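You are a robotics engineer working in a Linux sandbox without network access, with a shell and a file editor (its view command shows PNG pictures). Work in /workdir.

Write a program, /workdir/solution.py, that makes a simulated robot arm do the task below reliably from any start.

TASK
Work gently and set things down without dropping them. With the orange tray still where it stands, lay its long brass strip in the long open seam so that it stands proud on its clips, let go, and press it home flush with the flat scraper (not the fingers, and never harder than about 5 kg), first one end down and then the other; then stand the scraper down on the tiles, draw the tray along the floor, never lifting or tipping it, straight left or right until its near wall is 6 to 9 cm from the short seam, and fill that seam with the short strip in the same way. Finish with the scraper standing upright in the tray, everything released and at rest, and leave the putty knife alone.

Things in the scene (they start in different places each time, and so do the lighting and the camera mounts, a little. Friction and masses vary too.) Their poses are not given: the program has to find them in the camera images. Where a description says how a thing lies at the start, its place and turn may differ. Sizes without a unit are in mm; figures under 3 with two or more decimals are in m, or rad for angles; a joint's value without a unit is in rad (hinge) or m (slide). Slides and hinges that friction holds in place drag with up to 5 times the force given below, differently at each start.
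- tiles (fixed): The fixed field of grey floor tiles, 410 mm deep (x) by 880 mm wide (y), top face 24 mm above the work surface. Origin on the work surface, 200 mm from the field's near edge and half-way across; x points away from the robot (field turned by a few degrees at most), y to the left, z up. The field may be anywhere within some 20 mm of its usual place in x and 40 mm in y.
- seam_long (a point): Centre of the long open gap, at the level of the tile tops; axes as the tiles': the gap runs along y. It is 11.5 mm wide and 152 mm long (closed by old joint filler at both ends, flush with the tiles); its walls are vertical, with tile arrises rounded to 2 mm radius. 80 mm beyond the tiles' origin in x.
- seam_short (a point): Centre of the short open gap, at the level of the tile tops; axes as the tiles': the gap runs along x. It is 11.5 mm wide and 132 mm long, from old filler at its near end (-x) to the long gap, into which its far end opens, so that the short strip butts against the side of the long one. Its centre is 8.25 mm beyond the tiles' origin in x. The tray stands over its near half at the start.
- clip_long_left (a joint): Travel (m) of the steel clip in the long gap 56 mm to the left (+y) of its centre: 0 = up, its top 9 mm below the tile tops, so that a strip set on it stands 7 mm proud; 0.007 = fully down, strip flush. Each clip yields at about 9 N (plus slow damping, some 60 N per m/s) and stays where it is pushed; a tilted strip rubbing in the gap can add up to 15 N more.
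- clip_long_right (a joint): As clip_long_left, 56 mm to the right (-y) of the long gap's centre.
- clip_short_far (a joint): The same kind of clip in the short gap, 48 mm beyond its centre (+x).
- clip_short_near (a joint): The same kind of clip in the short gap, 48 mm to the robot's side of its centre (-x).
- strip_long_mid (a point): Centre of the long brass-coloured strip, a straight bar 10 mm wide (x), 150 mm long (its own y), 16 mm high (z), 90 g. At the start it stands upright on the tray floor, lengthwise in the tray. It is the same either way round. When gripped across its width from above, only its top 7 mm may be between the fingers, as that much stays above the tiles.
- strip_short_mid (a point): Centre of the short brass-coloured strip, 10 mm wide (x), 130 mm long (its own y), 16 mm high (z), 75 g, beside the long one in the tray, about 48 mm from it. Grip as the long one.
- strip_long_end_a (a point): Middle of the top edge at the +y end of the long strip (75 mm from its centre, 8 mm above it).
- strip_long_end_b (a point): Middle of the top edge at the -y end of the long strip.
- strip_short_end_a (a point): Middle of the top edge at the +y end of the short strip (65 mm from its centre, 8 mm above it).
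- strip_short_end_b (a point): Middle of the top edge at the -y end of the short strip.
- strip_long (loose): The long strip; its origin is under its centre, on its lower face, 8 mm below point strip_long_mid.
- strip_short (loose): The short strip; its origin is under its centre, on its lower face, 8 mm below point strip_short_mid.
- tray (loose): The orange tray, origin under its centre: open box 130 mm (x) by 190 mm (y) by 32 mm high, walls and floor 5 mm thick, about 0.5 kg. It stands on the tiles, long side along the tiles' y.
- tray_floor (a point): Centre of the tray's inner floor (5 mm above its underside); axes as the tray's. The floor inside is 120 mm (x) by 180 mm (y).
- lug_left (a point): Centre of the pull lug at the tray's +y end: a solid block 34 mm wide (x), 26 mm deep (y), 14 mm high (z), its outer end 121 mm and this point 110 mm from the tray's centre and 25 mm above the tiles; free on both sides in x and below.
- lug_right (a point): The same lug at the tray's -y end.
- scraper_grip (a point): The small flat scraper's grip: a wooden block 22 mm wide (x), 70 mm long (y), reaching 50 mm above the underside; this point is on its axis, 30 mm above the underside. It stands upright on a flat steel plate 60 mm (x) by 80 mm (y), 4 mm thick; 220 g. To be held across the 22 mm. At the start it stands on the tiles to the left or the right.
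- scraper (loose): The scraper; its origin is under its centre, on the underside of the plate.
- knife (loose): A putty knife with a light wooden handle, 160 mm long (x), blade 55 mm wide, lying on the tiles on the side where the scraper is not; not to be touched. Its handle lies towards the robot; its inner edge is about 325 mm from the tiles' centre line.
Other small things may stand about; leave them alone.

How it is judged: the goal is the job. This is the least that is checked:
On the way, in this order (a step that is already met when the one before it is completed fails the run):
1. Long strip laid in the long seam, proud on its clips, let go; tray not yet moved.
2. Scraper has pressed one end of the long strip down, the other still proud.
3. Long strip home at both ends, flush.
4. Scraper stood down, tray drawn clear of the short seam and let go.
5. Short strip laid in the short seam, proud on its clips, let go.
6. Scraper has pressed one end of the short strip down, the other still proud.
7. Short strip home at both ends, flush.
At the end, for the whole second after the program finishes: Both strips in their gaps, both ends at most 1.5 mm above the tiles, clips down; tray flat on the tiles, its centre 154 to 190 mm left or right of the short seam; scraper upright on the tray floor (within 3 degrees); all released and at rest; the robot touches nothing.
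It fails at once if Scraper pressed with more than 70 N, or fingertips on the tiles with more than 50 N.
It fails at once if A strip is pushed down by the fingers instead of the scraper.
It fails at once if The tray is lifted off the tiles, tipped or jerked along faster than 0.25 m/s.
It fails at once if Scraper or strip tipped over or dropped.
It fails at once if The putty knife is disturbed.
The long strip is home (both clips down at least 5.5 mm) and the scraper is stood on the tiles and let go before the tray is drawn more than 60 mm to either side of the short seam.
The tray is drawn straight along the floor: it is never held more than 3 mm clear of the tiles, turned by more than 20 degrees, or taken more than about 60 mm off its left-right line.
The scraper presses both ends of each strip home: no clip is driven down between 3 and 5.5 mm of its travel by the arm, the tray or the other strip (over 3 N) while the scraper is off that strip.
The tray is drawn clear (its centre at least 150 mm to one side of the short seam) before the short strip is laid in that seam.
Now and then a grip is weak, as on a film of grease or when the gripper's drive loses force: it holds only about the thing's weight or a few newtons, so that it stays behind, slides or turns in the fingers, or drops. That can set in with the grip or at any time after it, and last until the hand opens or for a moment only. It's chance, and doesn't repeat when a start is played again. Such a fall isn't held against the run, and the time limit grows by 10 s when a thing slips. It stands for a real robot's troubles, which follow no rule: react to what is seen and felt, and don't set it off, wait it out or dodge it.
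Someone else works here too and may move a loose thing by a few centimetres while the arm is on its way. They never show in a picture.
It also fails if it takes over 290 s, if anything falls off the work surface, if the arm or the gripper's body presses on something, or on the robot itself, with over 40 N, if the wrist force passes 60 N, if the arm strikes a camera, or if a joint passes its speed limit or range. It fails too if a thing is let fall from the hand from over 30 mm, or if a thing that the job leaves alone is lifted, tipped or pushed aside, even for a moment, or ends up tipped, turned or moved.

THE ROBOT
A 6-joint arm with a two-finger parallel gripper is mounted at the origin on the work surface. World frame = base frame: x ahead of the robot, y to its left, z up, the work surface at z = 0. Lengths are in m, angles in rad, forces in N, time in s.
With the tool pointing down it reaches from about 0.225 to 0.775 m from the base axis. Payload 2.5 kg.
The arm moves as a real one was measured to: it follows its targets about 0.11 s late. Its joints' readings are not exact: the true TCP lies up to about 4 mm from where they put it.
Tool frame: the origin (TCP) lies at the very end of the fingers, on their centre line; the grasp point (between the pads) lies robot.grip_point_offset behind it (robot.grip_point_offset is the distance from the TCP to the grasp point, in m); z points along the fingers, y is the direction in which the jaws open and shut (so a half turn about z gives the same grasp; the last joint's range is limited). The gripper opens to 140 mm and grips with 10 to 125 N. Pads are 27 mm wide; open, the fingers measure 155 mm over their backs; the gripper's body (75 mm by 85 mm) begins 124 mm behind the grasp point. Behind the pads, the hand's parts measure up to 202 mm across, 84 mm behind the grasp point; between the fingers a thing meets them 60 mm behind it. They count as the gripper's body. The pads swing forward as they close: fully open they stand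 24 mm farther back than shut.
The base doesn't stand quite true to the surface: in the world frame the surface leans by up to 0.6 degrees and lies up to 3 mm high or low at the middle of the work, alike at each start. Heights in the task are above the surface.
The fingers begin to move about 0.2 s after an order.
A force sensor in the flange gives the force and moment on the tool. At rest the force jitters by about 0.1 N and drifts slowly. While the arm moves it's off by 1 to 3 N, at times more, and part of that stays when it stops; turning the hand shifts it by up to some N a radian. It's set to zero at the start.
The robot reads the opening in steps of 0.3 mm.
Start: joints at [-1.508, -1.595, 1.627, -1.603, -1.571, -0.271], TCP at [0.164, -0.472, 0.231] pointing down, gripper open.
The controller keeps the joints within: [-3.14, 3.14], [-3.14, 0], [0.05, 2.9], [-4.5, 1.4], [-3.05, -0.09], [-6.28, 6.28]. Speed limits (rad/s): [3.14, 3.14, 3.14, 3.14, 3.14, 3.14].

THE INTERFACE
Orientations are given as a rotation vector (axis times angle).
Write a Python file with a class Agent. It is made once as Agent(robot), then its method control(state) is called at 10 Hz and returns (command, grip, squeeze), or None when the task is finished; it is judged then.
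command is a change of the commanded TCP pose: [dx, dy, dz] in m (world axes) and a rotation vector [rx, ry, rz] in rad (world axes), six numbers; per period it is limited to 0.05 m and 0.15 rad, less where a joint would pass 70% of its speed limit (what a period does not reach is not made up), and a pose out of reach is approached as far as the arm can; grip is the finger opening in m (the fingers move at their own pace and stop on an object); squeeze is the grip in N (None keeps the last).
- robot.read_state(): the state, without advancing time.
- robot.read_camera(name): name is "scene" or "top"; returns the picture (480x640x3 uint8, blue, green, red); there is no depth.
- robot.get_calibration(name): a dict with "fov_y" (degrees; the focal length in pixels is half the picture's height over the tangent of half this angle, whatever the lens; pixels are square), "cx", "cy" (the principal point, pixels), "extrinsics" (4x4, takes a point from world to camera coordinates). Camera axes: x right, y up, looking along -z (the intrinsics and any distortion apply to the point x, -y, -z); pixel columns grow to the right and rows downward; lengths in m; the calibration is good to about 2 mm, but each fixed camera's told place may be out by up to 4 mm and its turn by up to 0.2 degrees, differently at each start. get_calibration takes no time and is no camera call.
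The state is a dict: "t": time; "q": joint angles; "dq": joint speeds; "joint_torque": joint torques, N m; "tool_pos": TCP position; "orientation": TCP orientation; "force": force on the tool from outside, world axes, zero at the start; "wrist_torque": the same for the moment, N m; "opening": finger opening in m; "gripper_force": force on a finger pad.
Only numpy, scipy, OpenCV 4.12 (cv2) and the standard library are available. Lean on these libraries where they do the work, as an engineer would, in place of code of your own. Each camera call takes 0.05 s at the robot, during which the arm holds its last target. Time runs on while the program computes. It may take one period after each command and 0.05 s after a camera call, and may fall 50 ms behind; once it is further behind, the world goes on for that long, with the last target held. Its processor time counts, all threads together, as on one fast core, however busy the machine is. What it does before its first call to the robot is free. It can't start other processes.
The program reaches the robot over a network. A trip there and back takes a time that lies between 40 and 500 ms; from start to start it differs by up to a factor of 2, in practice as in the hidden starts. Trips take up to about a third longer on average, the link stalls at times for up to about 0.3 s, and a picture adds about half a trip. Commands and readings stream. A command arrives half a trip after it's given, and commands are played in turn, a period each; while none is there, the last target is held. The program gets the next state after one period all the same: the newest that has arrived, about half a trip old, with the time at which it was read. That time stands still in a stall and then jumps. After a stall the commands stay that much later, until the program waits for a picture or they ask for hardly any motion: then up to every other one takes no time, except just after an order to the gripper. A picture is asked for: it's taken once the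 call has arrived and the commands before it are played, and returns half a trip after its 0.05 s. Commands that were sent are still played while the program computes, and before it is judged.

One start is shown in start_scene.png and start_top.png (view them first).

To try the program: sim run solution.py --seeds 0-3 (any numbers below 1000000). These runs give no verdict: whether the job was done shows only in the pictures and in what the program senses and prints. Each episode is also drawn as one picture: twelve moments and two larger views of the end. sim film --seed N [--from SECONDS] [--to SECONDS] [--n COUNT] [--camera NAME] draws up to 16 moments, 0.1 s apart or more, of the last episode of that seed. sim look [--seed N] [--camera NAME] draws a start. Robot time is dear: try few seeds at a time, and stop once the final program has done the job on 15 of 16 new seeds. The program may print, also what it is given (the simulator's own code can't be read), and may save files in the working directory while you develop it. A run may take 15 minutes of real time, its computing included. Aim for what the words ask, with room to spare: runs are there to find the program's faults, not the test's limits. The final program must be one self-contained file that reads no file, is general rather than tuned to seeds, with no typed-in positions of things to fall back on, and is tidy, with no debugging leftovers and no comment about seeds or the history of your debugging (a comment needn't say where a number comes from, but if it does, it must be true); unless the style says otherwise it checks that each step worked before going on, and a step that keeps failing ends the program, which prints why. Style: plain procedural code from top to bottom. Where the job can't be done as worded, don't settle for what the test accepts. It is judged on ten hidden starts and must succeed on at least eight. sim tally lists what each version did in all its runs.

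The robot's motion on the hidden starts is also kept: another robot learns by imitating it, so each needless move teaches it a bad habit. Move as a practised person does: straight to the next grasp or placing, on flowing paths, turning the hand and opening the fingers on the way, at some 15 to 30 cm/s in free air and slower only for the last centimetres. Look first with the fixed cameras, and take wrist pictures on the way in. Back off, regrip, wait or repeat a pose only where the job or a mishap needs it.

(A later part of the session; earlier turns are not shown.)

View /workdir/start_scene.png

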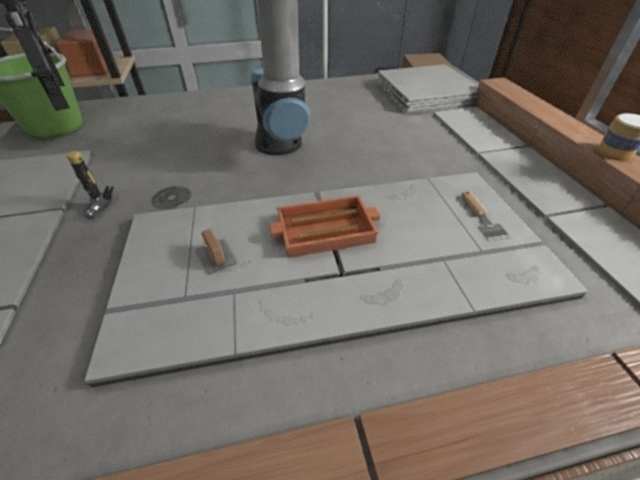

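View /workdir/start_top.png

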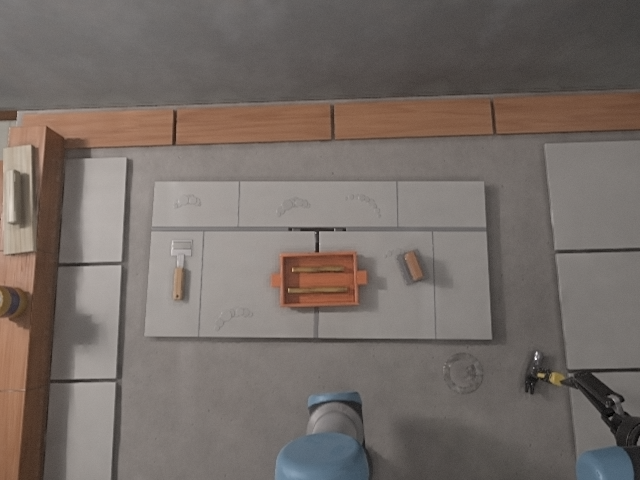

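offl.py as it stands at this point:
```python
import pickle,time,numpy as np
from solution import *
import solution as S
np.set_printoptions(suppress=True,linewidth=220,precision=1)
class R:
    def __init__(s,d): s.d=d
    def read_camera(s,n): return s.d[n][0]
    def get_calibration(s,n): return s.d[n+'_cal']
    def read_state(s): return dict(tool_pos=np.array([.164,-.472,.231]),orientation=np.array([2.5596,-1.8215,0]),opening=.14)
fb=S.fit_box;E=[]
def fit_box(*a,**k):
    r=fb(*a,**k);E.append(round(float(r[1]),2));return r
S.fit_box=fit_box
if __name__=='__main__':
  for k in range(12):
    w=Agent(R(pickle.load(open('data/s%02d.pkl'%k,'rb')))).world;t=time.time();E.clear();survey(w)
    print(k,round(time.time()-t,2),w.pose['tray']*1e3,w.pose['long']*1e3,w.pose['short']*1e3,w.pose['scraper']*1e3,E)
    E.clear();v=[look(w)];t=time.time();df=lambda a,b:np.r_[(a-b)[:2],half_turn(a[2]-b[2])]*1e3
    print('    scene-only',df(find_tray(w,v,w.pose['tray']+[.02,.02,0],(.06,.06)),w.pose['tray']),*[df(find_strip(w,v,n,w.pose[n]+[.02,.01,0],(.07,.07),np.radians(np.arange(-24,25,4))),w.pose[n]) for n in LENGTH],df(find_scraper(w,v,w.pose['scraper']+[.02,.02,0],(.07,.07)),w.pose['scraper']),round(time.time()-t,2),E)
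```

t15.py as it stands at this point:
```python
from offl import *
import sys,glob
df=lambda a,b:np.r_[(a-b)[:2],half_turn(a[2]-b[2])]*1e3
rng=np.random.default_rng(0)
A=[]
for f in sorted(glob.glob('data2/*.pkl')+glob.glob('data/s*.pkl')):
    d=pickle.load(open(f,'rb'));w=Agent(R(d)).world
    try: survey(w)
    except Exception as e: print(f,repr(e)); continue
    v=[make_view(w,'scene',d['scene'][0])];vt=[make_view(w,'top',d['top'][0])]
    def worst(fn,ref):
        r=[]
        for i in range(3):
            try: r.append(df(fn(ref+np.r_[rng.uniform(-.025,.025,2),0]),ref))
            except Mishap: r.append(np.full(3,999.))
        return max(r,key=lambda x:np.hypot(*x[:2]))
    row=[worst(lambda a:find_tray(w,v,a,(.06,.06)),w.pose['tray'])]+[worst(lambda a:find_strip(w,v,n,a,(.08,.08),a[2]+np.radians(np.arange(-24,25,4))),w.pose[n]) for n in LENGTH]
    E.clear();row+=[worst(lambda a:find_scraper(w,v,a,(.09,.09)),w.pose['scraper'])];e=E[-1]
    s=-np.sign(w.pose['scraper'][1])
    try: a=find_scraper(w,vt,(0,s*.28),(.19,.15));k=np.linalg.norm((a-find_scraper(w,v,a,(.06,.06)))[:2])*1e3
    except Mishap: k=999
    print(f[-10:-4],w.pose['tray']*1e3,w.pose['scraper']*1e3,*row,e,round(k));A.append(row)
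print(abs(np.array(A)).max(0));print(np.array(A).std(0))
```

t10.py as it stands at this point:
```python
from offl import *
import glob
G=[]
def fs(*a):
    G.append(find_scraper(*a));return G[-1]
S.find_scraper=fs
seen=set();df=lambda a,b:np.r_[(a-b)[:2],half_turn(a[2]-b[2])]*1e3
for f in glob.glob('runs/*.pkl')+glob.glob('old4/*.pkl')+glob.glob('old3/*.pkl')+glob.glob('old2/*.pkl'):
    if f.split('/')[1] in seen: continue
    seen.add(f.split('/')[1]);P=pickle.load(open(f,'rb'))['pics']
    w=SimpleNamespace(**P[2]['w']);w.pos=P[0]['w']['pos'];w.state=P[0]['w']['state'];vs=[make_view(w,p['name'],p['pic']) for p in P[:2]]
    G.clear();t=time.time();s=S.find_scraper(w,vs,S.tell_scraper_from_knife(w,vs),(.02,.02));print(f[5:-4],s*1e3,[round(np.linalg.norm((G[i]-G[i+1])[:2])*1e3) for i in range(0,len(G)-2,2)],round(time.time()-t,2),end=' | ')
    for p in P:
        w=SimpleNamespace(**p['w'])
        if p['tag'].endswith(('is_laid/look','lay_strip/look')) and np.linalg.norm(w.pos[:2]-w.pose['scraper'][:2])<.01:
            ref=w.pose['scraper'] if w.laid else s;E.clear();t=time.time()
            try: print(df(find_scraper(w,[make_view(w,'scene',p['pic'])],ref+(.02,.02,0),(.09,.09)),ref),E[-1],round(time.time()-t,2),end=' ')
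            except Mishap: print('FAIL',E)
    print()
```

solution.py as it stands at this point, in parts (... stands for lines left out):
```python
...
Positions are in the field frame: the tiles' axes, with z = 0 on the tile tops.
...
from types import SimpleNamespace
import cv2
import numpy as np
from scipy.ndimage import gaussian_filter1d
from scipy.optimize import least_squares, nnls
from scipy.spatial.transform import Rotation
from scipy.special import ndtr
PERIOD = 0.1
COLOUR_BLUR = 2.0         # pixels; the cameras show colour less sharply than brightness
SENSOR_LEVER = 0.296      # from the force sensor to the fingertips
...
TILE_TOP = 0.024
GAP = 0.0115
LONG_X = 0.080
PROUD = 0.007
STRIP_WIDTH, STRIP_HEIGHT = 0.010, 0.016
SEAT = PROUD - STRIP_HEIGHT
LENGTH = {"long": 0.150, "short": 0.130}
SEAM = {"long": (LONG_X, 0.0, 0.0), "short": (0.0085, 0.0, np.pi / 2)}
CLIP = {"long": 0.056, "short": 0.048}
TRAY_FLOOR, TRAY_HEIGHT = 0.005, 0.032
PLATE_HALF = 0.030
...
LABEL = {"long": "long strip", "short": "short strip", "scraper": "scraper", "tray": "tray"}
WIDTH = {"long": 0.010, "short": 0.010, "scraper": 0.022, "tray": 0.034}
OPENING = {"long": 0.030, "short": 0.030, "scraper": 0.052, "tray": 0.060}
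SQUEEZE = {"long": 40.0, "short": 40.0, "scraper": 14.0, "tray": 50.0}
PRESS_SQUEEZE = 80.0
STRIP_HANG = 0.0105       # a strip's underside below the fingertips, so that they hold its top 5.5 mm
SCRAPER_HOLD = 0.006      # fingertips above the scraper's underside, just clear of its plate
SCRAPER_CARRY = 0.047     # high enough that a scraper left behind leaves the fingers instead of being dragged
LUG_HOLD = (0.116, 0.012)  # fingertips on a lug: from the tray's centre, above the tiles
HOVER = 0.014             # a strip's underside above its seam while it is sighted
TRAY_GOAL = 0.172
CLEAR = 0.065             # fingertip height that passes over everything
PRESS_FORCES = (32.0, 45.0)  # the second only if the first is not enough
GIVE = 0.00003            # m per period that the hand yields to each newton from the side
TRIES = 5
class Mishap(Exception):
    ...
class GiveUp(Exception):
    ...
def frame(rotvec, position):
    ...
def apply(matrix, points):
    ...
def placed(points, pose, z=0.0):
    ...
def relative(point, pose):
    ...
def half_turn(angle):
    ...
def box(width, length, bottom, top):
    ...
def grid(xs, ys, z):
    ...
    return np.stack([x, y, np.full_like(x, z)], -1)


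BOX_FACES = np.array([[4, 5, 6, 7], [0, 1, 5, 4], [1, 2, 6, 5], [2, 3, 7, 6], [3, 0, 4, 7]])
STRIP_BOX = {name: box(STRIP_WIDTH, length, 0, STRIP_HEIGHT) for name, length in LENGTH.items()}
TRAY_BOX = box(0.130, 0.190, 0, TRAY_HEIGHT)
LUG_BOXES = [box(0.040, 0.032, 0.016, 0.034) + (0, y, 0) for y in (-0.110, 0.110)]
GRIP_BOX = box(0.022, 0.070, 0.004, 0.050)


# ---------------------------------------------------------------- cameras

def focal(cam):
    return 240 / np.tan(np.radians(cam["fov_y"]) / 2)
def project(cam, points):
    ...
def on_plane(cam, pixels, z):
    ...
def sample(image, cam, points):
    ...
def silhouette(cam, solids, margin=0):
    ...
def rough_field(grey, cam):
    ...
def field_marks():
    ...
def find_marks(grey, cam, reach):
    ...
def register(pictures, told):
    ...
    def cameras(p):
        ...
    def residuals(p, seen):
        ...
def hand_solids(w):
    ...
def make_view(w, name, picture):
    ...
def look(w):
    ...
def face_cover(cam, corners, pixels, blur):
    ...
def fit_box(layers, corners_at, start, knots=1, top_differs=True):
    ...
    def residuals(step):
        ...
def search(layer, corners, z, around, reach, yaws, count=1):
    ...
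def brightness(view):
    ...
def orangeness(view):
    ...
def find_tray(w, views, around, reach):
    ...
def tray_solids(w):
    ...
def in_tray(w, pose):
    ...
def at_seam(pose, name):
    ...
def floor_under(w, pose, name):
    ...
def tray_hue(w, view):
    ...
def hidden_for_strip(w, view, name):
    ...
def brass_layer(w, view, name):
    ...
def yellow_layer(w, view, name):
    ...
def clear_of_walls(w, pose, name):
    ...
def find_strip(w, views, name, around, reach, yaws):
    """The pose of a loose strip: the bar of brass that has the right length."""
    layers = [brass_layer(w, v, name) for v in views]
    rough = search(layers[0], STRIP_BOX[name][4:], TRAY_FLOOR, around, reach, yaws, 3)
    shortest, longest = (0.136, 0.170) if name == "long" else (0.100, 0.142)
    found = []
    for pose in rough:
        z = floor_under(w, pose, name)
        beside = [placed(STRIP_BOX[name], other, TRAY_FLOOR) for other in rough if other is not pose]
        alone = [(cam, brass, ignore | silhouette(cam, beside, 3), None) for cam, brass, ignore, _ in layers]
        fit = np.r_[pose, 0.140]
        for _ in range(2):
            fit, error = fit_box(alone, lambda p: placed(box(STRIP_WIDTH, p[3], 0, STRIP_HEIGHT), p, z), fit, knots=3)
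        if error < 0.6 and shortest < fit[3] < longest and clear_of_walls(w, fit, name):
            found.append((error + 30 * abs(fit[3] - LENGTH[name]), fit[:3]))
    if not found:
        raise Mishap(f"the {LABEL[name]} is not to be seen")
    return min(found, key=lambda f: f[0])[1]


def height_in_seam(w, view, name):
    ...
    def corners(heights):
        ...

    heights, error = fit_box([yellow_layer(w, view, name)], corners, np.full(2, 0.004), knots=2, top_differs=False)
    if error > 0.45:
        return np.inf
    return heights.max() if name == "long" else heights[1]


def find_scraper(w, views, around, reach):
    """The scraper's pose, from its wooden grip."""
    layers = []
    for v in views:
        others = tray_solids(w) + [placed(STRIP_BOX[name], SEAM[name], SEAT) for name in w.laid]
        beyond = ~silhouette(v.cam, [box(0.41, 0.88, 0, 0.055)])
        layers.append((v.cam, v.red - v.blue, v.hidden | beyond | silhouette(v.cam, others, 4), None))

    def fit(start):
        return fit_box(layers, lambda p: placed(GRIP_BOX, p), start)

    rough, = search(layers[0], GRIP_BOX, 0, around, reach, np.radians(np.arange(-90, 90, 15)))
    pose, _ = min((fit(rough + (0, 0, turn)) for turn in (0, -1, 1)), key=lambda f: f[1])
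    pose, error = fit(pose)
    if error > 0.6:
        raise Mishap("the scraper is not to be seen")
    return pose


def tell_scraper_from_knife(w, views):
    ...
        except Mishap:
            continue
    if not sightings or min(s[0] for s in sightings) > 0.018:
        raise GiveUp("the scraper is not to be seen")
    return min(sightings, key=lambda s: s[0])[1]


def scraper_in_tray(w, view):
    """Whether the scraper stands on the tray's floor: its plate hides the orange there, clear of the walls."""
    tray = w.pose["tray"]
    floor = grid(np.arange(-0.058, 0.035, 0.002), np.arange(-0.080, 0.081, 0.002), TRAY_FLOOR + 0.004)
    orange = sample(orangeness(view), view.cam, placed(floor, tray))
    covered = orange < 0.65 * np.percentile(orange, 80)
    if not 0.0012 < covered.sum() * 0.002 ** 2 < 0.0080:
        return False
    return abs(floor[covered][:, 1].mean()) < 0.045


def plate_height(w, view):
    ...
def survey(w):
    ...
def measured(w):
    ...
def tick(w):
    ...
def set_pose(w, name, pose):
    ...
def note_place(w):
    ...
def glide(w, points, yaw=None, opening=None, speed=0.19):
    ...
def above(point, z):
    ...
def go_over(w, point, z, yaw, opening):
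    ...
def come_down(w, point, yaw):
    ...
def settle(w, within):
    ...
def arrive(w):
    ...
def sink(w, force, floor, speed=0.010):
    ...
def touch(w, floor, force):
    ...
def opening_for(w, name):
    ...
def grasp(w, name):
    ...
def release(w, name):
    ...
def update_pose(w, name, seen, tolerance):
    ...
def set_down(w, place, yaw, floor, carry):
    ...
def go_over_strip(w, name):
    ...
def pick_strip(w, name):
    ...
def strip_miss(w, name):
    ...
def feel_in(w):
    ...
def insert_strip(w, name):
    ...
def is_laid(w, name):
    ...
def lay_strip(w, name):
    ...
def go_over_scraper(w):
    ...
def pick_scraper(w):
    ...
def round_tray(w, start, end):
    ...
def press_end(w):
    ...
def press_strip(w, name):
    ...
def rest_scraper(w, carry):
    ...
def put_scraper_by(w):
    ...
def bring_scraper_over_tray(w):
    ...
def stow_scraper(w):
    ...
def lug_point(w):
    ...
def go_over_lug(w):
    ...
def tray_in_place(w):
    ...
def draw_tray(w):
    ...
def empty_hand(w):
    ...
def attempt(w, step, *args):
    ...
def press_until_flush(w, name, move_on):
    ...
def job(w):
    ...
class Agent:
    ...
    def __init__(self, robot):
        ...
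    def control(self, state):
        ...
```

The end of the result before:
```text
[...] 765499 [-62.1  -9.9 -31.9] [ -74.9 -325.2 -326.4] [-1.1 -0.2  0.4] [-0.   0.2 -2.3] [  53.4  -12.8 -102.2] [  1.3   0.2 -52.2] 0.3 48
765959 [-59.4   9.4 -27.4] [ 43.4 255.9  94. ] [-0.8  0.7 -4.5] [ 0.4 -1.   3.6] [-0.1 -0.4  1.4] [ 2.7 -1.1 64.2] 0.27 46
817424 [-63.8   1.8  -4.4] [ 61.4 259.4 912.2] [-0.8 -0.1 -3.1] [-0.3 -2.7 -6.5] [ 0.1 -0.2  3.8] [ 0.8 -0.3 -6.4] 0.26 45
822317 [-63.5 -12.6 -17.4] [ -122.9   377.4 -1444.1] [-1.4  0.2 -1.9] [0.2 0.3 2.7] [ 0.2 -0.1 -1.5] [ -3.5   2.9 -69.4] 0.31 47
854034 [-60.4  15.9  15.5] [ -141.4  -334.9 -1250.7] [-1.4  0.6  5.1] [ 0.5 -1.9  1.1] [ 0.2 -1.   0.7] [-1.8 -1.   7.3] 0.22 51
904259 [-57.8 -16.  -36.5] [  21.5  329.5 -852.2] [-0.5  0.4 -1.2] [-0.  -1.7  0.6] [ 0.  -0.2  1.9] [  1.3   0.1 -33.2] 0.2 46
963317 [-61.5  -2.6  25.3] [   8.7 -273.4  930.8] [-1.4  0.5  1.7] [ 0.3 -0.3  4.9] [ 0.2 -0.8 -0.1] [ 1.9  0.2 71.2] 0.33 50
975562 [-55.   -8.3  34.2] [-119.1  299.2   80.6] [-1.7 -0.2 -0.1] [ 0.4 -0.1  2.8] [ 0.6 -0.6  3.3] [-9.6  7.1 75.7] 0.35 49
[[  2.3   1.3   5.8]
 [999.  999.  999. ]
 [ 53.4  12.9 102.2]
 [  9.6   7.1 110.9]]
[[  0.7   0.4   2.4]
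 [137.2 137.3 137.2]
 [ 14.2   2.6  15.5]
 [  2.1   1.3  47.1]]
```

```bash
cd /workdir && cat > t16.py <<'E'
from offl import *
import sys,glob
d=pickle.load(open('data2/744584.pkl','rb'));w=Agent(R(d)).world;survey(w)
v=[make_view(w,'scene',d['scene'][0])]
f0=S.fit_box
def fb(*a,**k):
    r=f0(*a,**k);print('   ',r[0]*1e3,round(r[1],2));return r
S.fit_box=fb
print(w.pose)
for off in ((0,0),(.02,.02),(-.02,.01)):
    a=w.pose['long']+(*off,0)
    try: print(find_strip(w,v,'long',a,(.08,.08),a[2]+np.radians(np.arange(-24,25,4))))
    except Mishap as m: print(m)
L=brass_layer(w,v[0],'long');c=project(v[0].cam,[*w.pose['tray'][:2],0]).astype(int);o=c-(75,50)
ims=[d['scene'][0],cv2.cvtColor(np.where(L[2],60,np.clip(L[1]*2500,0,255)).astype(np.uint8),cv2.COLOR_GRAY2BGR)]
cv2.imwrite('/tmp/a.png',np.vstack([cv2.resize(i[o[1]:o[1]+90,o[0]:o[0]+150],None,fx=7,fy=7,interpolation=cv2.INTER_CUBIC) for i in ims]))
E
python3 t16.py
cat > t17.py <<'E'
from offl import *
import glob
out=[]
for f in sorted(glob.glob('data2/*.pkl'))[:24]:
    d=pickle.load(open(f,'rb'));w=Agent(R(d)).world
    try: survey(w)
    except GiveUp: continue
    vs=[make_view(w,n,d[n][0]) for n in ('top','scene')]
    L=[(v.cam,v.red-v.blue,v.hidden|~silhouette(v.cam,[box(.41,.88,0,.055)]),None) for v in vs]
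    p=w.pose['scraper']
    def err(q): return fb(L,lambda p:placed(box(*q*1e-3),p),p)[1]
    from scipy.optimize import minimize
    r=minimize(err,[22,70,4,50.],method='Nelder-Mead',options=dict(maxfev=60,initial_simplex=np.array([22,70,4,50.])+np.vstack([np.zeros(4),np.diag([-2,-3,4,-2])])))
    print(r.x,round(r.fun,3),round(err(np.array([22,70,4,50.])),3));out.append(r.x)
print(np.median(out,0))
E
python3 t17.py
```

View /tmp/a.png

```text
{'tray': array([-0.1, -0. , -0. ]), 'long': array([-0.,  0., -0.]), 'short': array([-0.1,  0. , -0. ]), 'scraper': array([-0.1,  0.4,  1.2])}
    [-29.1  -2.7 -16.4 133.4] 0.13
    [-29.1  -5.1 -16.1 128.9] 0.13
    [-77.    2.2 -22.9 129.6] 0.15
    [-77.    2.2 -23.  129.6] 0.15
    [-37.   71.6 -51.5 182. ] 0.6
    [-40.8  10.5  35.2 236.9] 0.49
the long strip is not to be seen
    [-29.    1.9 -16.8 142.6] 0.13
    [-29.    1.7 -16.6 142.6] 0.13
    [-76.9   2.2 -22.8 129.6] 0.15
    [-76.9   2.3 -22.8 129.5] 0.15
    [ -28.7  104.4 -108.7  139.6] 0.4
    [ -26.9  110.5 -167.5  151.4] 0.4
[-0.  0. -0.]
    [-29.1  -3.4 -16.5 131.9] 0.13
    [-29.1  -4.4 -16.2 130.3] 0.13
    [-76.9   2.2 -22.8 129.6] 0.15
    [-76.9   2.3 -22.8 129.5] 0.15
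    [ -27.3  104.4 -102.2  135.7] 0.28
    [ -26.   111.2 -172.7  150.5] 0.29
the long strip is not to be seen
[17.6 65.9  6.1 47.3] 0.159 0.252
[19.7 68.   7.7 47.8] 0.118 0.196
[19.3 67.4  9.  48. ] 0.106 0.203
[20.  66.2  8.8 48.8] 0.122 0.181
[17.9 65.3  7.  47. ] 0.162 0.261
[18.4 67.3  7.8 48.3] 0.157 0.239
[18.8 67.4  7.3 49. ] 0.177 0.252
[20.  66.   7.3 45.2] 0.189 0.28
[17.9 62.3  6.9 49. ] 0.16 0.276
[17.1 64.4  7.2 48.3] 0.153 0.267
[17.7 64.9  8.4 48.2] 0.121 0.234
[17.2 65.8  9.2 48.6] 0.139 0.272
[20.1 65.6 10.4 47.5] 0.132 0.232
[19.3 69.1  7.5 47.8] 0.161 0.226
[19.4 68.1  7.  47.6] 0.16 0.231
[19.5 66.4  8.5 47.3] 0.144 0.237
[18.2 64.1  7.5 49.6] 0.127 0.243
[21.2 66.7  9.8 46.4] 0.147 0.212
[17.3 63.9  7.2 48. ] 0.132 0.24
[20.7 67.3 11.8 47.1] 0.149 0.225
[19.7 65.3  6.8 47.9] 0.122 0.212
[18.2 66.2  7.8 47.6] 0.145 0.267
[17.7 66.4  7.  48.6] 0.184 0.245
[19.4 66.   7.7 48.9] 0.142 0.2
[19.  66.1  7.6 48. ]
```

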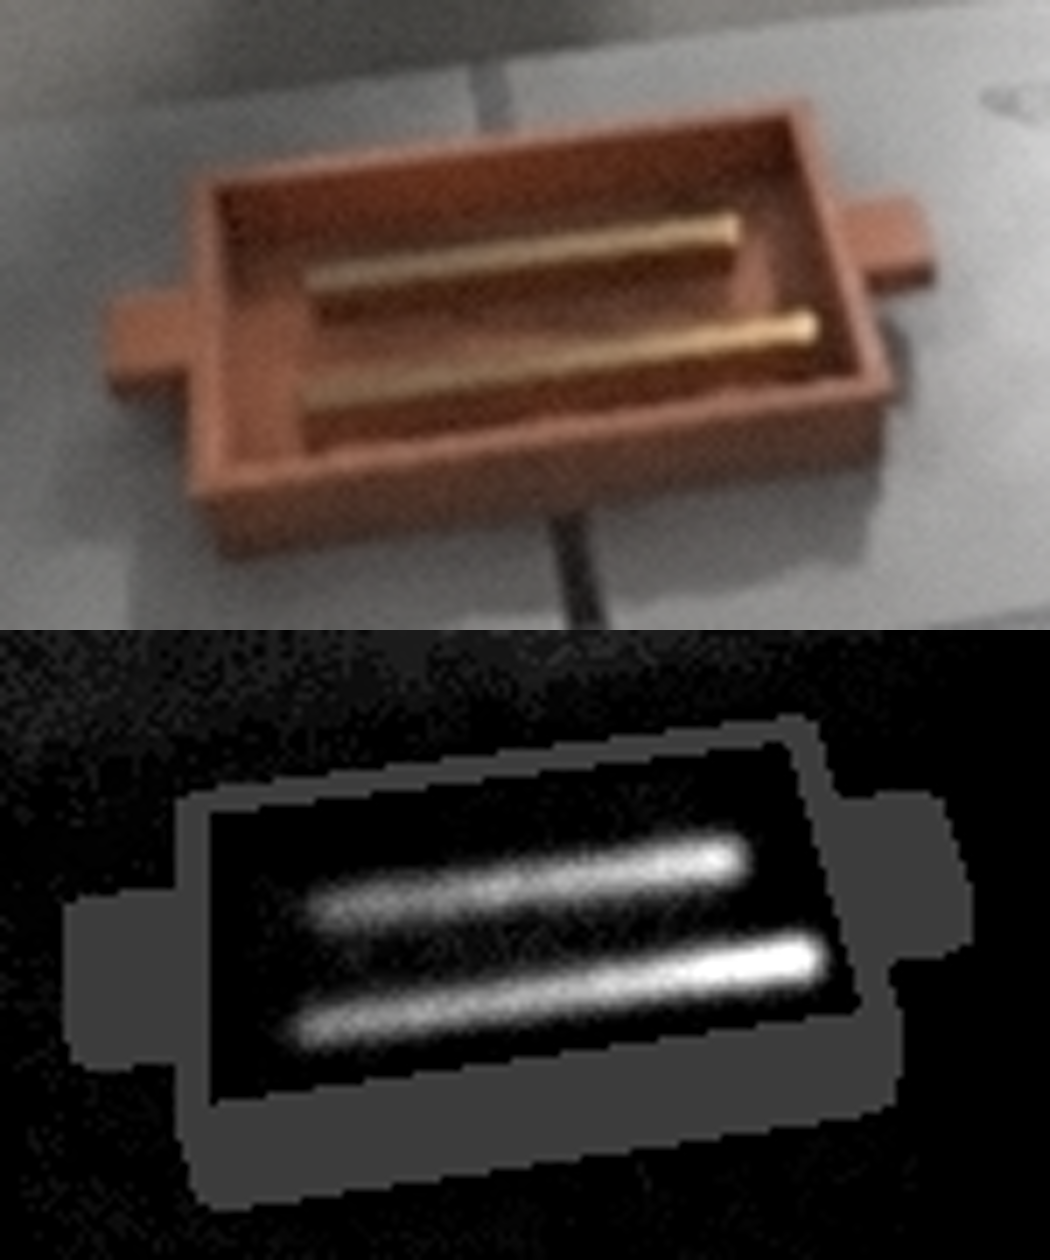

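```bash
cd /workdir && cp solution.py sol_v62.py && grep -n GRIP_BOX solution.py && python3 - <<'E'
s=open('solution.py').read()
s=s.replace("GRIP_BOX = box(0.022, 0.070, 0.004, 0.050)","GRIP_BOX = box(0.019, 0.066, 0.0075, 0.048)  # the scraper's wood as it looks in pictures, a little under its size")
s=s.replace("""        beside = [placed(STRIP_BOX[name], other, TRAY_FLOOR) for other in rough if other is not pose]
""","""        beside = [placed(STRIP_BOX[name], other, TRAY_FLOOR) for other in rough
                  if abs(relative(other, pose)[0]) > 1.5 * STRIP_WIDTH]
""")
s=s.replace("""    def fit(start):
        return fit_box(layers, lambda p: placed(GRIP_BOX, p), start)
""","""    def fit(start, top_differs):
        return fit_box(layers, lambda p: placed(GRIP_BOX, p), start, top_differs=top_differs)
""")
s=s.replace("""    pose, _ = min((fit(rough + (0, 0, turn)) for turn in (0, -1, 1)), key=lambda f: f[1])
    pose, error = fit(pose)
""","""    # The outline is fitted first: with the top's colour free, a poor start can lose the top face altogether.
    starts = [fit(rough + (0, 0, turn), False)[0] for turn in (0, -1, 1)]
    pose, error = min((fit(start, True) for start in starts), key=lambda f: f[1])
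""")
open('solution.py','w').write(s)
E
python3 t15.py
```

```text
101:GRIP_BOX = box(0.022, 0.070, 0.004, 0.050)
467:        return fit_box(layers, lambda p: placed(GRIP_BOX, p), start)
469:    rough, = search(layers[0], GRIP_BOX, 0, around, reach, np.radians(np.arange(-90, 90, 15)))
ta/s00 [-54.4  16.5  21.4] [   57.9  -244.1 -1056. ] [-2.1 -0.6 -2.3] [-0.2  0.8  2.3] [-0.2 -0.2 -4.2] [0.3 0.3 2.1] 0.14 13
ta/s01 [-60.7  -3.4  -8.7] [   60.8   338.9 -1308.5] [0.1 0.3 4.9] [ 0.2 -0.  -2.5] [0.2 0.1 1.8] [  0.3   0.3 -11.9] 0.16 43
ta/s02 [-57.5  -5.  -27.6] [   39.2   349.  -1655.1] [-2.3  0.2  0.5] [-0.  -0.7 -1.4] [ 0.2 -1.   0.5] [-0.2 -0.  -4.5] 0.13 16
ta/s03 [-57.5   9.1 -37.3] [   1.9 -265.3 -376. ] [-1.7 -0.   0.8] [-0.1 -0.9 -1.8] [-0.2 -0.3 -1. ] [  0.2   0.3 -11.9] 0.24 14
ta/s04 [-63.4  -2.9 -29.4] [   71.9   260.4 -1526.8] [-1.8  0.5  2.1] [-0.  -1.1  8.4] [-0.1 -0.7  5.8] [ -0.1   0.1 -26.6] 0.14 39
ta/s05 [-60.4  14.9  27.1] [ -85.1 -266.2  -64.4] [-1.6  0.6  4.9] [ 0.  -0.5 -0.3] [ 0.2 -0.6  2.6] [  0.3   0.5 -15.8] 0.19 16
ta/s06 [-51.9   4.7 -14.3] [ -81.9 -263.7 -694.1] [-1.9 -0.1 -3.9] [ 0.1 -1.1  0.8] [ 0.2 -0.1  1.5] [  1.    0.9 -12.9] 0.18 13
ta/s07 [-64.4  -5.2 -40.3] [  -36.4  -283.3 -1506.5] [0.2 0.  0.4] [ 0.1 -0.7 -4. ] [ 0.1  0.3 -5.5] [1.2 0.5 6.3] 0.17 16
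ta/s08 [-53.8  -4.9  -9.3] [-123.9 -384.2  -48. ] [-2.   0.6  1. ] [-0.  -1.   4.5] [-0.4 -0.5 -4.5] [ -1.2   0.3 -20.6] 0.29 13
ta/s09 [-58.9 -15.2  25.9] [ -69.1 -272.4  479.4] [-2.   0.3 -1. ] [-0.2 -0.5 -3.3] [ 0.1 -0.7 -5.6] [-0.3  0.1  6.4] 0.09 13
ta/s10 [-56.   16.   30.9] [-91.6 252.3 534. ] [-0.5 -0.6 -2.3] [ 0.1 -1.2 -4.1] [-0.  -0.7 -0.7] [ 0.7  0.1 20.3] 0.21 44
ta/s11 [-63.1  16.9 -31.6] [-129.7  279.8 -607.6] [-0.8  0.1  0.3] [ 0.1 -1.4 -1.3] [ 0.5 -1.3  6.2] [ -0.3   0.3 -21.1] 0.13 15
133480 [-58.7 -17.5   7.6] [  -44.2   335.8 -1620.9] [-0.8  0.6 -0.4] [0.1 0.  3.6] [ 0.2 -0.9  0.6] [  0.8  -0.3 -16.3] 0.17 16
137481 [-61.3  19.5   2.3] [ -37.6  260.3 -375. ] [-1.3  0.2 -0.3] [-0.1 -2.   0.5] [-0. -2.  4.] [ 0.1 -0.2  7.8] 0.11 44
147167 [-60.5  12.8 -37.2] [  10.5 -291.3 -953.8] [-0.2  0.3  1. ] [-0.1  0.5  6. ] [ 0.2 -0.3  2.8] [-0.   0.1 -1.6] 0.12 15
168158 [-52.7  11.9  38.8] [-13.1 277.7 916.3] [-2.   0.9  1.8] [-0.   0.2  3. ] [-0.  -0.4 -0.2] [-0.6  0.3 -5.1] 0.14 40
171756 [-56.7 -12.4   4.9] [-117.5  236.9  679.1] [-0.4  0.1  3.1] [0.3 0.  1.9] [ 0.2 -0.4  0.6] [ 0.5  0.9 17.9] 0.18 16
180555 [-60.9   9.9  36.1] [  15.9 -282.6 -713.3] [-1.1  0.2  2.3] [ 0.1 -1.5  3.1] [ 0.3 -0.8 -0.1] [ 0.1  0.3 -7.3] 0.22 15
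204582 [-53.2 -16.8 -23.6] [ -34.9 -341.    37.7] [-1.1  0.  -2. ] [-0.2 -0.4  0.2] [0.2 0.2 2.1] [ -0.5   0.  -12.8] 0.21 13
206582 [-59.8  17.   33.4] [-73.8 310.7 543.5] [-0.4  1.1 -1. ] [ 0.2 -0.3  1.7] [-0.1  0.5 -2.6] [ -164.3   -21.  -1160.8] 0.2 40
2/2551 [-54.5 -10.6 -39.2] [ -36.8 -325.4 1232.7] [-1.1  0.4 -2. ] [-0.1 -1.5  1.2] [-0.1 -2.2  3.4] [-1.   0.3 36.4] 0.19 17
282426 [-57.9  -5.2 -13.3] [ -33.5  346.7 3106.7] [-1.3  0.4 -1.5] [-0.   1.4 -0.6] [ 0.2 -0.7 -2.8] [ 0.4 -0.3 30.8] 0.13 43
283000 [-54.9   6.4 -14.5] [ -69.4  359.2 -116.9] [-1.7  0.2  2.4] [-0.9 -1.3 -3. ] [-0.6 -0.7 -0.7] [ 0.  -0.  36.4] 0.12 43
299934 [-53.5 -17.3   0.5] [-48.  364.7 211.2] [-1.5  0.   0.1] [-0.1  0.2 -1.5] [ 0.2 -1.1 -0.7] [-0.  -0.  37.2] 0.13 44
372399 [-53.3 -16.2  29.6] [   31.7  -267.5 -1363.6] [-1.9  0.3  1.6] [-0.2  0.2 -1.2] [-0.  -0.7  0.9] [-0.1  0.3  0.8] 0.17 12
389222 [-56.7  -4.  -28.1] [ -29.6 -293.6 -640.9] [-1.4  0.5 -4. ] [ 0.4  0.1 -0.5] [ 0.4 -0.   3.8] [  0.3   0.5 -11.2] 0.22 15
392581 [-61.1  14.4 -22.8] [  44.6 -258.3 -737.6] [0.1 0.5 0.1] [ 0.2 -0.   0.2] [ 0.3  0.4 -3.2] [ 0.6  0.6 -9.5] 0.21 145
397522 [-57.2  18.7  -6.9] [   81.    322.6 -1124.3] [ 0.1 -0.4 -0.7] [-0.  -0.7 -0.7] [ 0.1 -0.8  3.9] [  0.3  -0.1 -11.5] 0.18 17
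423295 [-63.3 -15.2   6.8] [ -59.  -383.2 1325. ] [ 0.1 -0.1 -5.8] [-0.1  0.6 -1.8] [-0.  -0.   0.5] [-0.7  0.2 25.1] 0.16 15
444491 [-60.5  14.3  -1.5] [   74.5  -285.9 -1550.3] [-1.4  1.3  1.4] [ 0.  -0.6  0.1] [ 47.9   1.3 -47.7] [-0.1  0.2  6.2] 0.2 14
449928 [-63.2   9.4  15.3] [-60.1 262.8 143. ] [ 0.2 -0.2  0.3] [0.2 0.6 0.6] [0.1 0.9 0.1] [ 0.5 -0.  39.9] 0.15 49
466255 [-63.4   9.  -13.5] [ -106.9  -263.  -1582.2] [-1.2  0.5  2.9] [ 0.  -1.2 -0.5] [ 0.  -1.1 -0.9] [-0.6  0.1  0.6] 0.19 16
485207 [-59.1  12.4 -40.2] [ -54.   270.4 -281.3] [-1.3  0.3 -0.9] [ 0.5 -1.3 -3.1] [ 0.3 -0.9  2.6] [ 0.2 -0.2 -8.9] 0.13 46
512448 [-53.2  -8.3  32.5] [  14.9 -303.2 -760. ] [-1.3 -1.  -5.4] [ 0.4 -0.2  0.2] [ 0.1 -0.5  0.3] [ 0.3  0.1 -1.6] 0.15 15
518296 [-60.1 -14.9 -31.9] [ -120.4   317.9 -1214.7] [-1.6  0.9  0.2] [-0.  -0.6  2.1] [ 0.3 -0.6  5.8] [ -0.5   0.4 -45. ] 0.2 42
534811 [-61.8  11.7 -27. ] [-54.7 264.6 961.3] [-2.2  0.5  1.3] [-0.8 -0.3 -1.9] [-0.1 -2.1 -0.7] [-0.9  0.8 -5.2] 0.15 43
/54159 [-60.1   3.4   2.9] [ 25.7 297.8 804.5] [-0.1 -0.7 -0.7] [-0.1 -0.3  2.6] [ 0.2 -0.2 -0.7] [0.1 0.  1.1] 0.14 47
609093 [-52.8  -5.9 -11.6] [-95.1 256.9 -50.1] [-1.6  0.2  0.7] [0.2 0.4 1.8] [ 0.1  0.7 -1.4] [-0.1  0.1 10.3] 0.12 16
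609122 [-57.7 -17.   39.6] [-72.4 376.  -94.9] [-1.5  0.1 -3.4] [0.4 0.7 5.8] [0.2 0.1 0. ] [-1.7  1.4 65.2] 0.24 16
611769 [-61.   -9.1 -13.4] [  28.  -336.2 -241. ] [-1.9 -0.   2.1] [ 0.2 -2.1 -1.5] [-0.1 -1.1  4.2] [  0.4   0.8 -16.3] 0.31 14
632219 [-57.   16.   20.4] [  30.1 -374.7 -815.2] [-0.4  0.7 -0.9] [ 0.3 -0.2 -2.8] [  1.1  -0.3 -11. ] [-0.1  0.2 -7.5] 0.24 18
642830 [-55.7   4.8  32.4] [-98.5 239.9 354.7] [-0.3  0.4 -1.4] [ 0.2  0.3 -0.3] [-0.1 -0.3  6.2] [ 0.6  0.  46.3] 0.18 14
644944 [-55.7   0.    2.6] [-109.9  364.2 1395.9] [-0.9  0.4  0.1] [ 0.1 -0.2 -1.4] [ 0.2 -0.1  0.7] [ -0.3   0.4 -20.1] 0.26 15
744584 [-54.3  -1.8 -20.9] [ -67.7  382.3 1242.4] [-1.7 -0.3  1.4] [0.3 0.5 1. ] [ 0.4 -0.1  6.8] [ -2.    1.7 -16.9] 0.34 16
758131 [-58.3   1.5 -10.4] [  15.4 -263.1 1451.9] [-0.7  0.  -2.1] [-0.  -0.5  1.5] [-0.1  0.4  2.4] [-0.4  0.1 14.4] 0.18 15
765499 [-62.1  -9.9 -31.9] [ -74.7 -325.4 -315.7] [-1.1 -0.2  0.4] [-0.   0.2 -2.3] [  53.9  -12.3 -114.4] [ -0.    0.2 -19.6] 0.21 13
765959 [-59.4   9.4 -27.4] [ 44.1 256.5  88.9] [-0.8  0.7 -4.5] [ 0.4 -1.   3.6] [-0.1 -0.4  1.4] [ 0.4 -0.2 27.6] 0.13 15
817424 [-63.8   1.8  -4.4] [ 61.2 260.2 920.9] [-0.8 -0.1 -3.1] [-0.2 -2.7 -6.5] [ 0.1 -0.2  3.7] [-0.7  0.5 -1.6] 0.19 43
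822317 [-63.5 -12.6 -17.4] [ -123.1   378.6 -1421.9] [-1.4  0.2 -1.9] [0.2 0.3 3.3] [ 0.2 -0.1 -1.5] [ -2.2   1.3 -32.6] 0.21 44
854034 [-60.4  15.9  15.5] [ -141.2  -335.1 -1248.7] [-1.4  0.6  5.1] [ 0.5 -1.9  1.1] [ 0.2 -1.   0.7] [-1.4 -0.6  5.5] 0.16 17
904259 [-57.8 -16.  -36.5] [  21.6  330.8 -869.4] [-0.5  0.5 -0.4] [-0.  -1.7  0.6] [ 0.  -0.2  1.9] [  0.    0.1 -11.9] 0.1 38
963317 [-61.5  -2.6  25.3] [   9.  -274.   924.2] [-1.4  0.5  1.7] [ 0.3 -0.3  4.9] [ 0.2 -0.8 -0.1] [ 0.8  0.4 25.9] 0.19 14
975562 [-55.   -8.3  34.2] [-119.   299.7   67.8] [-1.7 -0.2 -0.1] [ 0.4 -0.1  2.8] [ 0.7 -0.6  4.6] [-2.2  1.6 25.8] 0.27 11
[[   2.3    1.3    5.8]
 [   0.9    2.7    8.4]
 [  53.9   12.3  114.4]
 [ 164.3   21.  1160.8]]
[[  0.7   0.4   2.4]
 [  0.3   0.8   2.8]
 [  9.7   1.7  17.2]
 [ 22.3   2.9 159.7]]
```

```bash
cd /workdir && cat > t18.py <<'E'
from offl import *
import glob
np.set_printoptions(precision=2)
A=[]
for f in sorted(glob.glob('data2/*.pkl')+glob.glob('data/s*.pkl')):
    d=pickle.load(open(f,'rb'));w=Agent(R(d)).world;survey(w)
    vs=[make_view(w,n,d[n][0]) for n in ('top','scene')]
    L=[(v.cam,v.red-v.blue,v.hidden|~silhouette(v.cam,[box(.41,.88,0,.055)]),None) for v in vs]
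    s=np.sign(w.pose['scraper'][1]);row=[]
    for side in (s,-s):
        a=find_scraper(w,vs[:1],(0,side*.28),(.19,.15))
        g=lambda p:placed(GRIP_BOX,p)
        r,=search(L[1],GRIP_BOX,0,a,(.06,.06),np.radians(np.arange(-90,90,15)))
        b,e=min((fb(L[1:],g,r+(0,0,t),top_differs=False) for t in (0,-1,1)),key=lambda f:f[1])
        j,ej=fb(L,g,a,top_differs=False)
        top=sample(L[1][1],vs[1].cam,placed(grid(np.linspace(-.004,.004,3),np.linspace(-.02,.02,7),.048),a)).mean()/sample(L[0][1],vs[0].cam,placed(grid(np.linspace(-.004,.004,3),np.linspace(-.02,.02,7),.048),a)).mean()
        row+=[np.linalg.norm((a-b)[:2])*1e3,e,ej,top]
    print(f[-10:-4],np.array(row));A.append(row)
print(np.min(A,0));print(np.max(A,0))
d=pickle.load(open('data2/206582.pkl','rb'));cv2.imwrite('/tmp/a.png',d['scene'][0])
E
python3 t18.py | tail -22
```

View /tmp/a.png

```text
512448 [ 2.21  0.18  0.21  0.96 21.92  0.6   0.64  0.  ]
518296 [ 4.48  0.28  0.3   0.78 30.36  0.39  0.57  0.39]
534811 [ 6.28  0.31  0.32  0.83 33.76  0.43  0.59  0.38]
/54159 [ 5.37  0.18  0.21  0.95 21.77  0.59  0.62  0.25]
609093 [ 4.61  0.34  0.33  0.71 24.07  0.62  0.61  0.12]
609122 [ 4.33  0.23  0.28  0.68 20.14  0.58  0.6   0.26]
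611769 [ 2.02  0.38  0.36  0.88 29.16  0.61  0.65 -0.01]
632219 [ 1.91  0.22  0.27  0.94 24.63  0.65  0.68  0.  ]
642830 [ 1.06  0.18  0.2   1.02 23.93  0.56  0.63  0.23]
644944 [ 5.58  0.29  0.31  0.86 22.68  0.56  0.63  0.24]
744584 [ 6.2   0.34  0.3   0.61 23.11  0.61  0.62  0.16]
758131 [ 2.49  0.18  0.18  0.91 24.3   0.59  0.64  0.07]
765499 [ 1.82  0.25  0.24  0.8  29.32  0.59  0.63  0.03]
765959 [ 1.33  0.22  0.23  0.93 18.31  0.46  0.59  0.37]
817424 [ 9.67  0.28  0.31  0.81 23.12  0.54  0.61  0.31]
822317 [ 7.04  0.27  0.31  0.69 24.02  0.47  0.6   0.22]
854034 [ 3.56  0.18  0.18  1.08 30.54  0.62  0.66  0.01]
904259 [ 4.66  0.32  0.31  0.91 28.15  0.34  0.55  0.47]
963317 [ 3.67  0.15  0.17  0.88 23.23  0.6   0.64  0.02]
975562 [ 5.1   0.23  0.27  0.41 21.6   0.52  0.59  0.26]
[ 0.45  0.1   0.14  0.41 18.31  0.11  0.55 -0.03]
[ 10.19   0.43   0.4    1.13 144.36   0.65   0.69   0.48]
```

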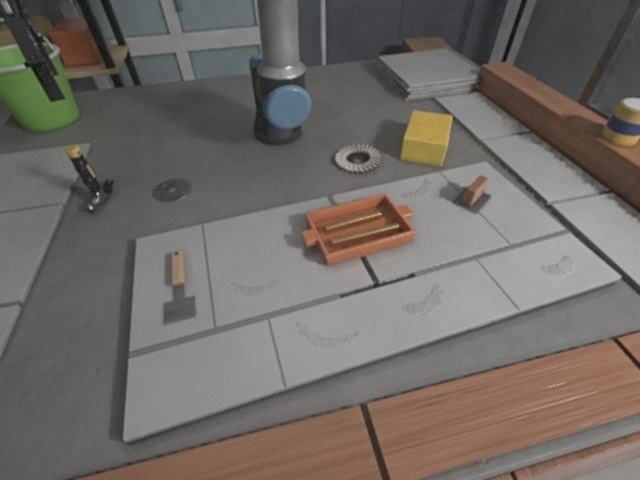

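```bash
cd /workdir && python3 - <<'E'
s=open('solution.py').read()
a=s.index("def find_scraper(");b=s.index("def scraper_in_tray(")
s=s[:a]+'''def wood_layer(w, view):
    """Wood against the tiles: whatever is warm in colour, but not yellow, not the tray and not beyond the field."""
    others = tray_solids(w) + [placed(STRIP_BOX[name], SEAM[name], SEAT) for name in w.laid]
    beyond = ~silhouette(view.cam, [box(0.41, 0.88, 0, 0.055)])
    yellow = cv2.dilate(np.uint8(3 * view.green - 2 * view.red - view.blue > 0.15), np.ones((7, 7))) > 0
    return view.cam, view.red - view.blue, view.hidden | beyond | yellow | silhouette(view.cam, others, 4), None


def fit_grip(layers, start, top_differs):
    return fit_box(layers, lambda p: placed(GRIP_BOX, p), start, top_differs=top_differs)


def find_scraper(w, views, around, reach):
    """The scraper's pose, from its wooden grip."""
    layers = [wood_layer(w, v) for v in views]
    rough, = search(layers[0], GRIP_BOX, 0, around, reach, np.radians(np.arange(-90, 90, 15)))
    # The outline is fitted first: with the top's colour free, a poor start can lose the top face altogether.
    starts = [fit_grip(layers, rough + (0, 0, turn), False)[0] for turn in (0, -1, 1)]
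    pose, error = min((fit_grip(layers, start, True) for start in starts), key=lambda f: f[1])
    if error > 0.6:
        raise Mishap("the scraper is not to be seen")
    return pose


def tell_scraper_from_knife(w, views):
    """Roughly where the scraper is. The knife's wooden handle, on the other side, can look much like it,
    but it lies low, so that no one place of the tall grip fits it in both cameras."""
    layers = [wood_layer(w, v) for v in views]
    yaws = np.radians(np.arange(-90, 90, 15))
    places = [search(layers[0], GRIP_BOX, 0, (0, side * 0.28), (0.19, 0.15), yaws)[0] for side in (-1, 1)]
    pose, error = min((fit_grip(layers, place, False) for place in places), key=lambda f: f[1])
    if error > 0.5:
        raise GiveUp("the scraper is not to be seen")
    return pose


'''+s[b:]
open('solution.py','w').write(s)
E
cat > t19.py <<'E'
from offl import *
import glob
np.set_printoptions(precision=2)
df=lambda a,b:np.r_[(a-b)[:2],half_turn(a[2]-b[2])]*1e3
rng=np.random.default_rng(1);A=[]
for f in sorted(glob.glob('data2/*.pkl')+glob.glob('data/s*.pkl')):
    d=pickle.load(open(f,'rb'));w=Agent(R(d)).world;t=time.time();survey(w);t=time.time()-t
    vs=[make_view(w,n,d[n][0]) for n in ('top','scene')]
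    E.clear();tell_scraper_from_knife(w,vs);e=sorted(E)
    r=[df(find_scraper(w,vs[1:],w.pose['scraper']+np.r_[rng.uniform(-.04,.04,2),0],(.09,.09)),w.pose['scraper']) for i in range(4)]
    A.append([*e,*abs(np.array(r)).max(0),t])
    if e[0]>.37 or e[1]<.55 or max(A[-1][2:4])>3: print(f,A[-1])
print(np.min(A,0));print(np.max(A,0))
E
python3 t19.py; sed -i 's/^    G.clear();t=time.time();s=.*$/    t=time.time();E.clear();k=S.tell_scraper_from_knife(w,vs);e=list(E);s=S.find_scraper(w,vs,k,(.02,.02));print(f[5:-4],s*1e3,e,end=" | ")/' t10.py; sed -i "s/+glob.glob('old4/+glob.glob('old5\/*.pkl')+glob.glob('old4/" t10.py; python3 t10.py
```

```text
data2/137481.pkl [0.4, 0.64, np.float64(0.11993906754664829), np.float64(0.16630799201883262), np.float64(7.985795781878746), 0.7322604656219482]
[0.14 0.56 0.   0.02 0.58 0.64]
[ 0.4   0.7   2.21  1.7  65.18  0.81]
507_-11 [-54.5 299.6 407.4] [0.64, 0.21] | [ 1.6 -0.6 25.5] 0.43 0.14 [  0.3   1.5 -25. ] 0.11 0.11 
583_42 [  -89.4  -295.9 -1582.6] [0.22, 0.66] | [-0.2  0.3 -3.5] 0.19 0.15 [ -0.9  -2.6 -34.3] 0.16 0.13 
527_-15 [  -9.6  307.6 -708.3] [0.65, 0.22] | [ 0.2 -0.  23.8] 0.12 0.13 [  6.9   4.2 -14.2] 0.13 0.13 
608_10 [  8.9 308.2 487.1] [0.58, 0.34] | [-0.2  0.8  5.8] 0.13 0.15 FAIL [0.66, 0.53, 0.5, 0.66, 0.66, 0.66]

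572_-40 [ -65.1  279.9 -174.6] [0.63, 0.3] | [ 0.  -0.   4.1] 0.15 0.14 [-3.8  4.7 -9.1] 0.26 0.15 
545_54 [  -44.2   240.5 -1077.1] [0.58, 0.23] | [-0.4  0.1  3.7] 0.17 0.13 [ 0.7 -0.2  7.3] 0.14 0.12 
518_79 [ 50.  294.4 533.2] [0.57, 0.36] | [-0.3  0.2  9.5] 0.21 0.14 [  6.6   2.2 -18.5] 0.13 0.12 
547_78 [ -14.6  359.8 -125.3] [0.58, 0.31] | [ 0.8 -0.7 36.7] 0.12 0.14 [  1.6   3.8 -42. ] 0.11 0.13 
581_74 [   92.2  -317.3 -1162.5] [0.24, 0.68] | [-0.9 -0.2 -2.3] 0.15 0.14 [-0.6  0.3 -2.9] 0.2 0.14 
582_0 [ -139.4  -325.8 -1633.9] [0.14, 0.67] | [-0.2  0.2  1.7] 0.14 0.13 [  1.3  -1.5 -24.3] 0.21 0.14 
514_-30 [108.5 271.1 581. ] [0.66, 0.21] | [-0.4  1.3  1.1] 0.17 0.14 [-0.2  2.   3.2] 0.13 0.12 
588_29 [   3.5 -360.7 1343. ] [0.23, 0.66] | [-1.3  0.4 38.2] 0.2 0.14 [  0.3   1.  -11.6] 0.2 0.13 
540_-64 [ -26.3  332.8 1164.2] [0.63, 0.29] | [-0.6  0.5 -6.9] 0.13 0.14 [ -2.9   3.6 -13.1] 0.18 0.17 
570_-77 [-36.2 250.6 453.5] [0.62, 0.22] | [-1.1  1.9 24.7] 0.16 0.16 [  0.6   4.3 -20.4] 0.15 0.15 
571_82 [ -28.2  250.8 1148.9] [0.57, 0.28] | [  0.4   0.5 -16.1] 0.15 0.14 [-1.9  1.5 27.3] 0.12 0.13 
524_61 [ 100.4 -337.5 1338.1] [0.19, 0.66] | [-1.7  0.1  9.3] 0.19 0.15 [  0.    2.1 -14.2] 0.19 0.13 
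571_-20 [ -47.9 -353.7 -744.7] [0.3, 0.66] | [  0.4   0.6 -10.1] 0.31 0.13 [  4.    3.2 -28.2] 0.22 0.14 
517_-53 [ -100.6   240.7 -1238.2] [0.63, 0.26] | [ 0.9  0.1 -9.4] 0.23 0.12 [-2.   1.1 -0. ] 0.13 0.12 
568_29 [   81.6  -373.7 -1047. ] [0.13, 0.69] | [-0.4 -0.2  4.3] 0.14 0.13 [  1.7   1.9 -29.1] 0.22 0.14 
590_13 [  -69.5   247.7 -1674.4] [0.65, 0.21] | [ 1.1 -0.4 -2.1] 0.21 0.14 [-1.4  1.2 -0.7] 0.12 0.11 
551_28 [   60.8   338.8 -1308.4] [0.59, 0.2] | [  0.4  -0.  -12.6] 0.18 0.12 [-1.1  3.3  3.3] 0.11 0.1 
585_-21 [-91.6 252.3 535. ] [0.61, 0.25] | [ 0.5  0.2 21. ] 0.22 0.15 [ 0.6  3.2 -9. ] 0.14 0.13 
513_-59 [  -36.3  -283.3 -1506.1] [0.17, 0.64] | [1.6 0.5 6.1] 0.21 0.12 [  0.9   1.7 -23.6] 0.22 0.15 
579_33 [ -85.1 -266.2  -64.5] [0.35, 0.67] | [  0.5   0.6 -23.8] 0.21 0.13 [ -2.2  -0.4 -27.5] 0.16 0.14 
510_-86 [-129.6  279.7 -605.2] [0.67, 0.22] | [ -0.2   0.3 -26.9] 0.14 0.12 [-2.8 -0.3 13.6] 0.18 0.14 
567_26 [-123.9 -384.2  -47.7] [0.36, 0.65] | [ -0.9   0.4 -15. ] 0.29 0.1 [  0.7  -0.5 -24.6] 0.2 0.14 
556_-64 [   58.   -244.1 -1054.7] [0.19, 0.61] | 
586_31 [   71.9   260.3 -1528.3] [0.58, 0.29] | 
535_-4 [ -81.9 -263.6 -692.9] [0.24, 0.65] | 
524_-65 [   39.3   349.1 -1655.2] [0.61, 0.34] |
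```

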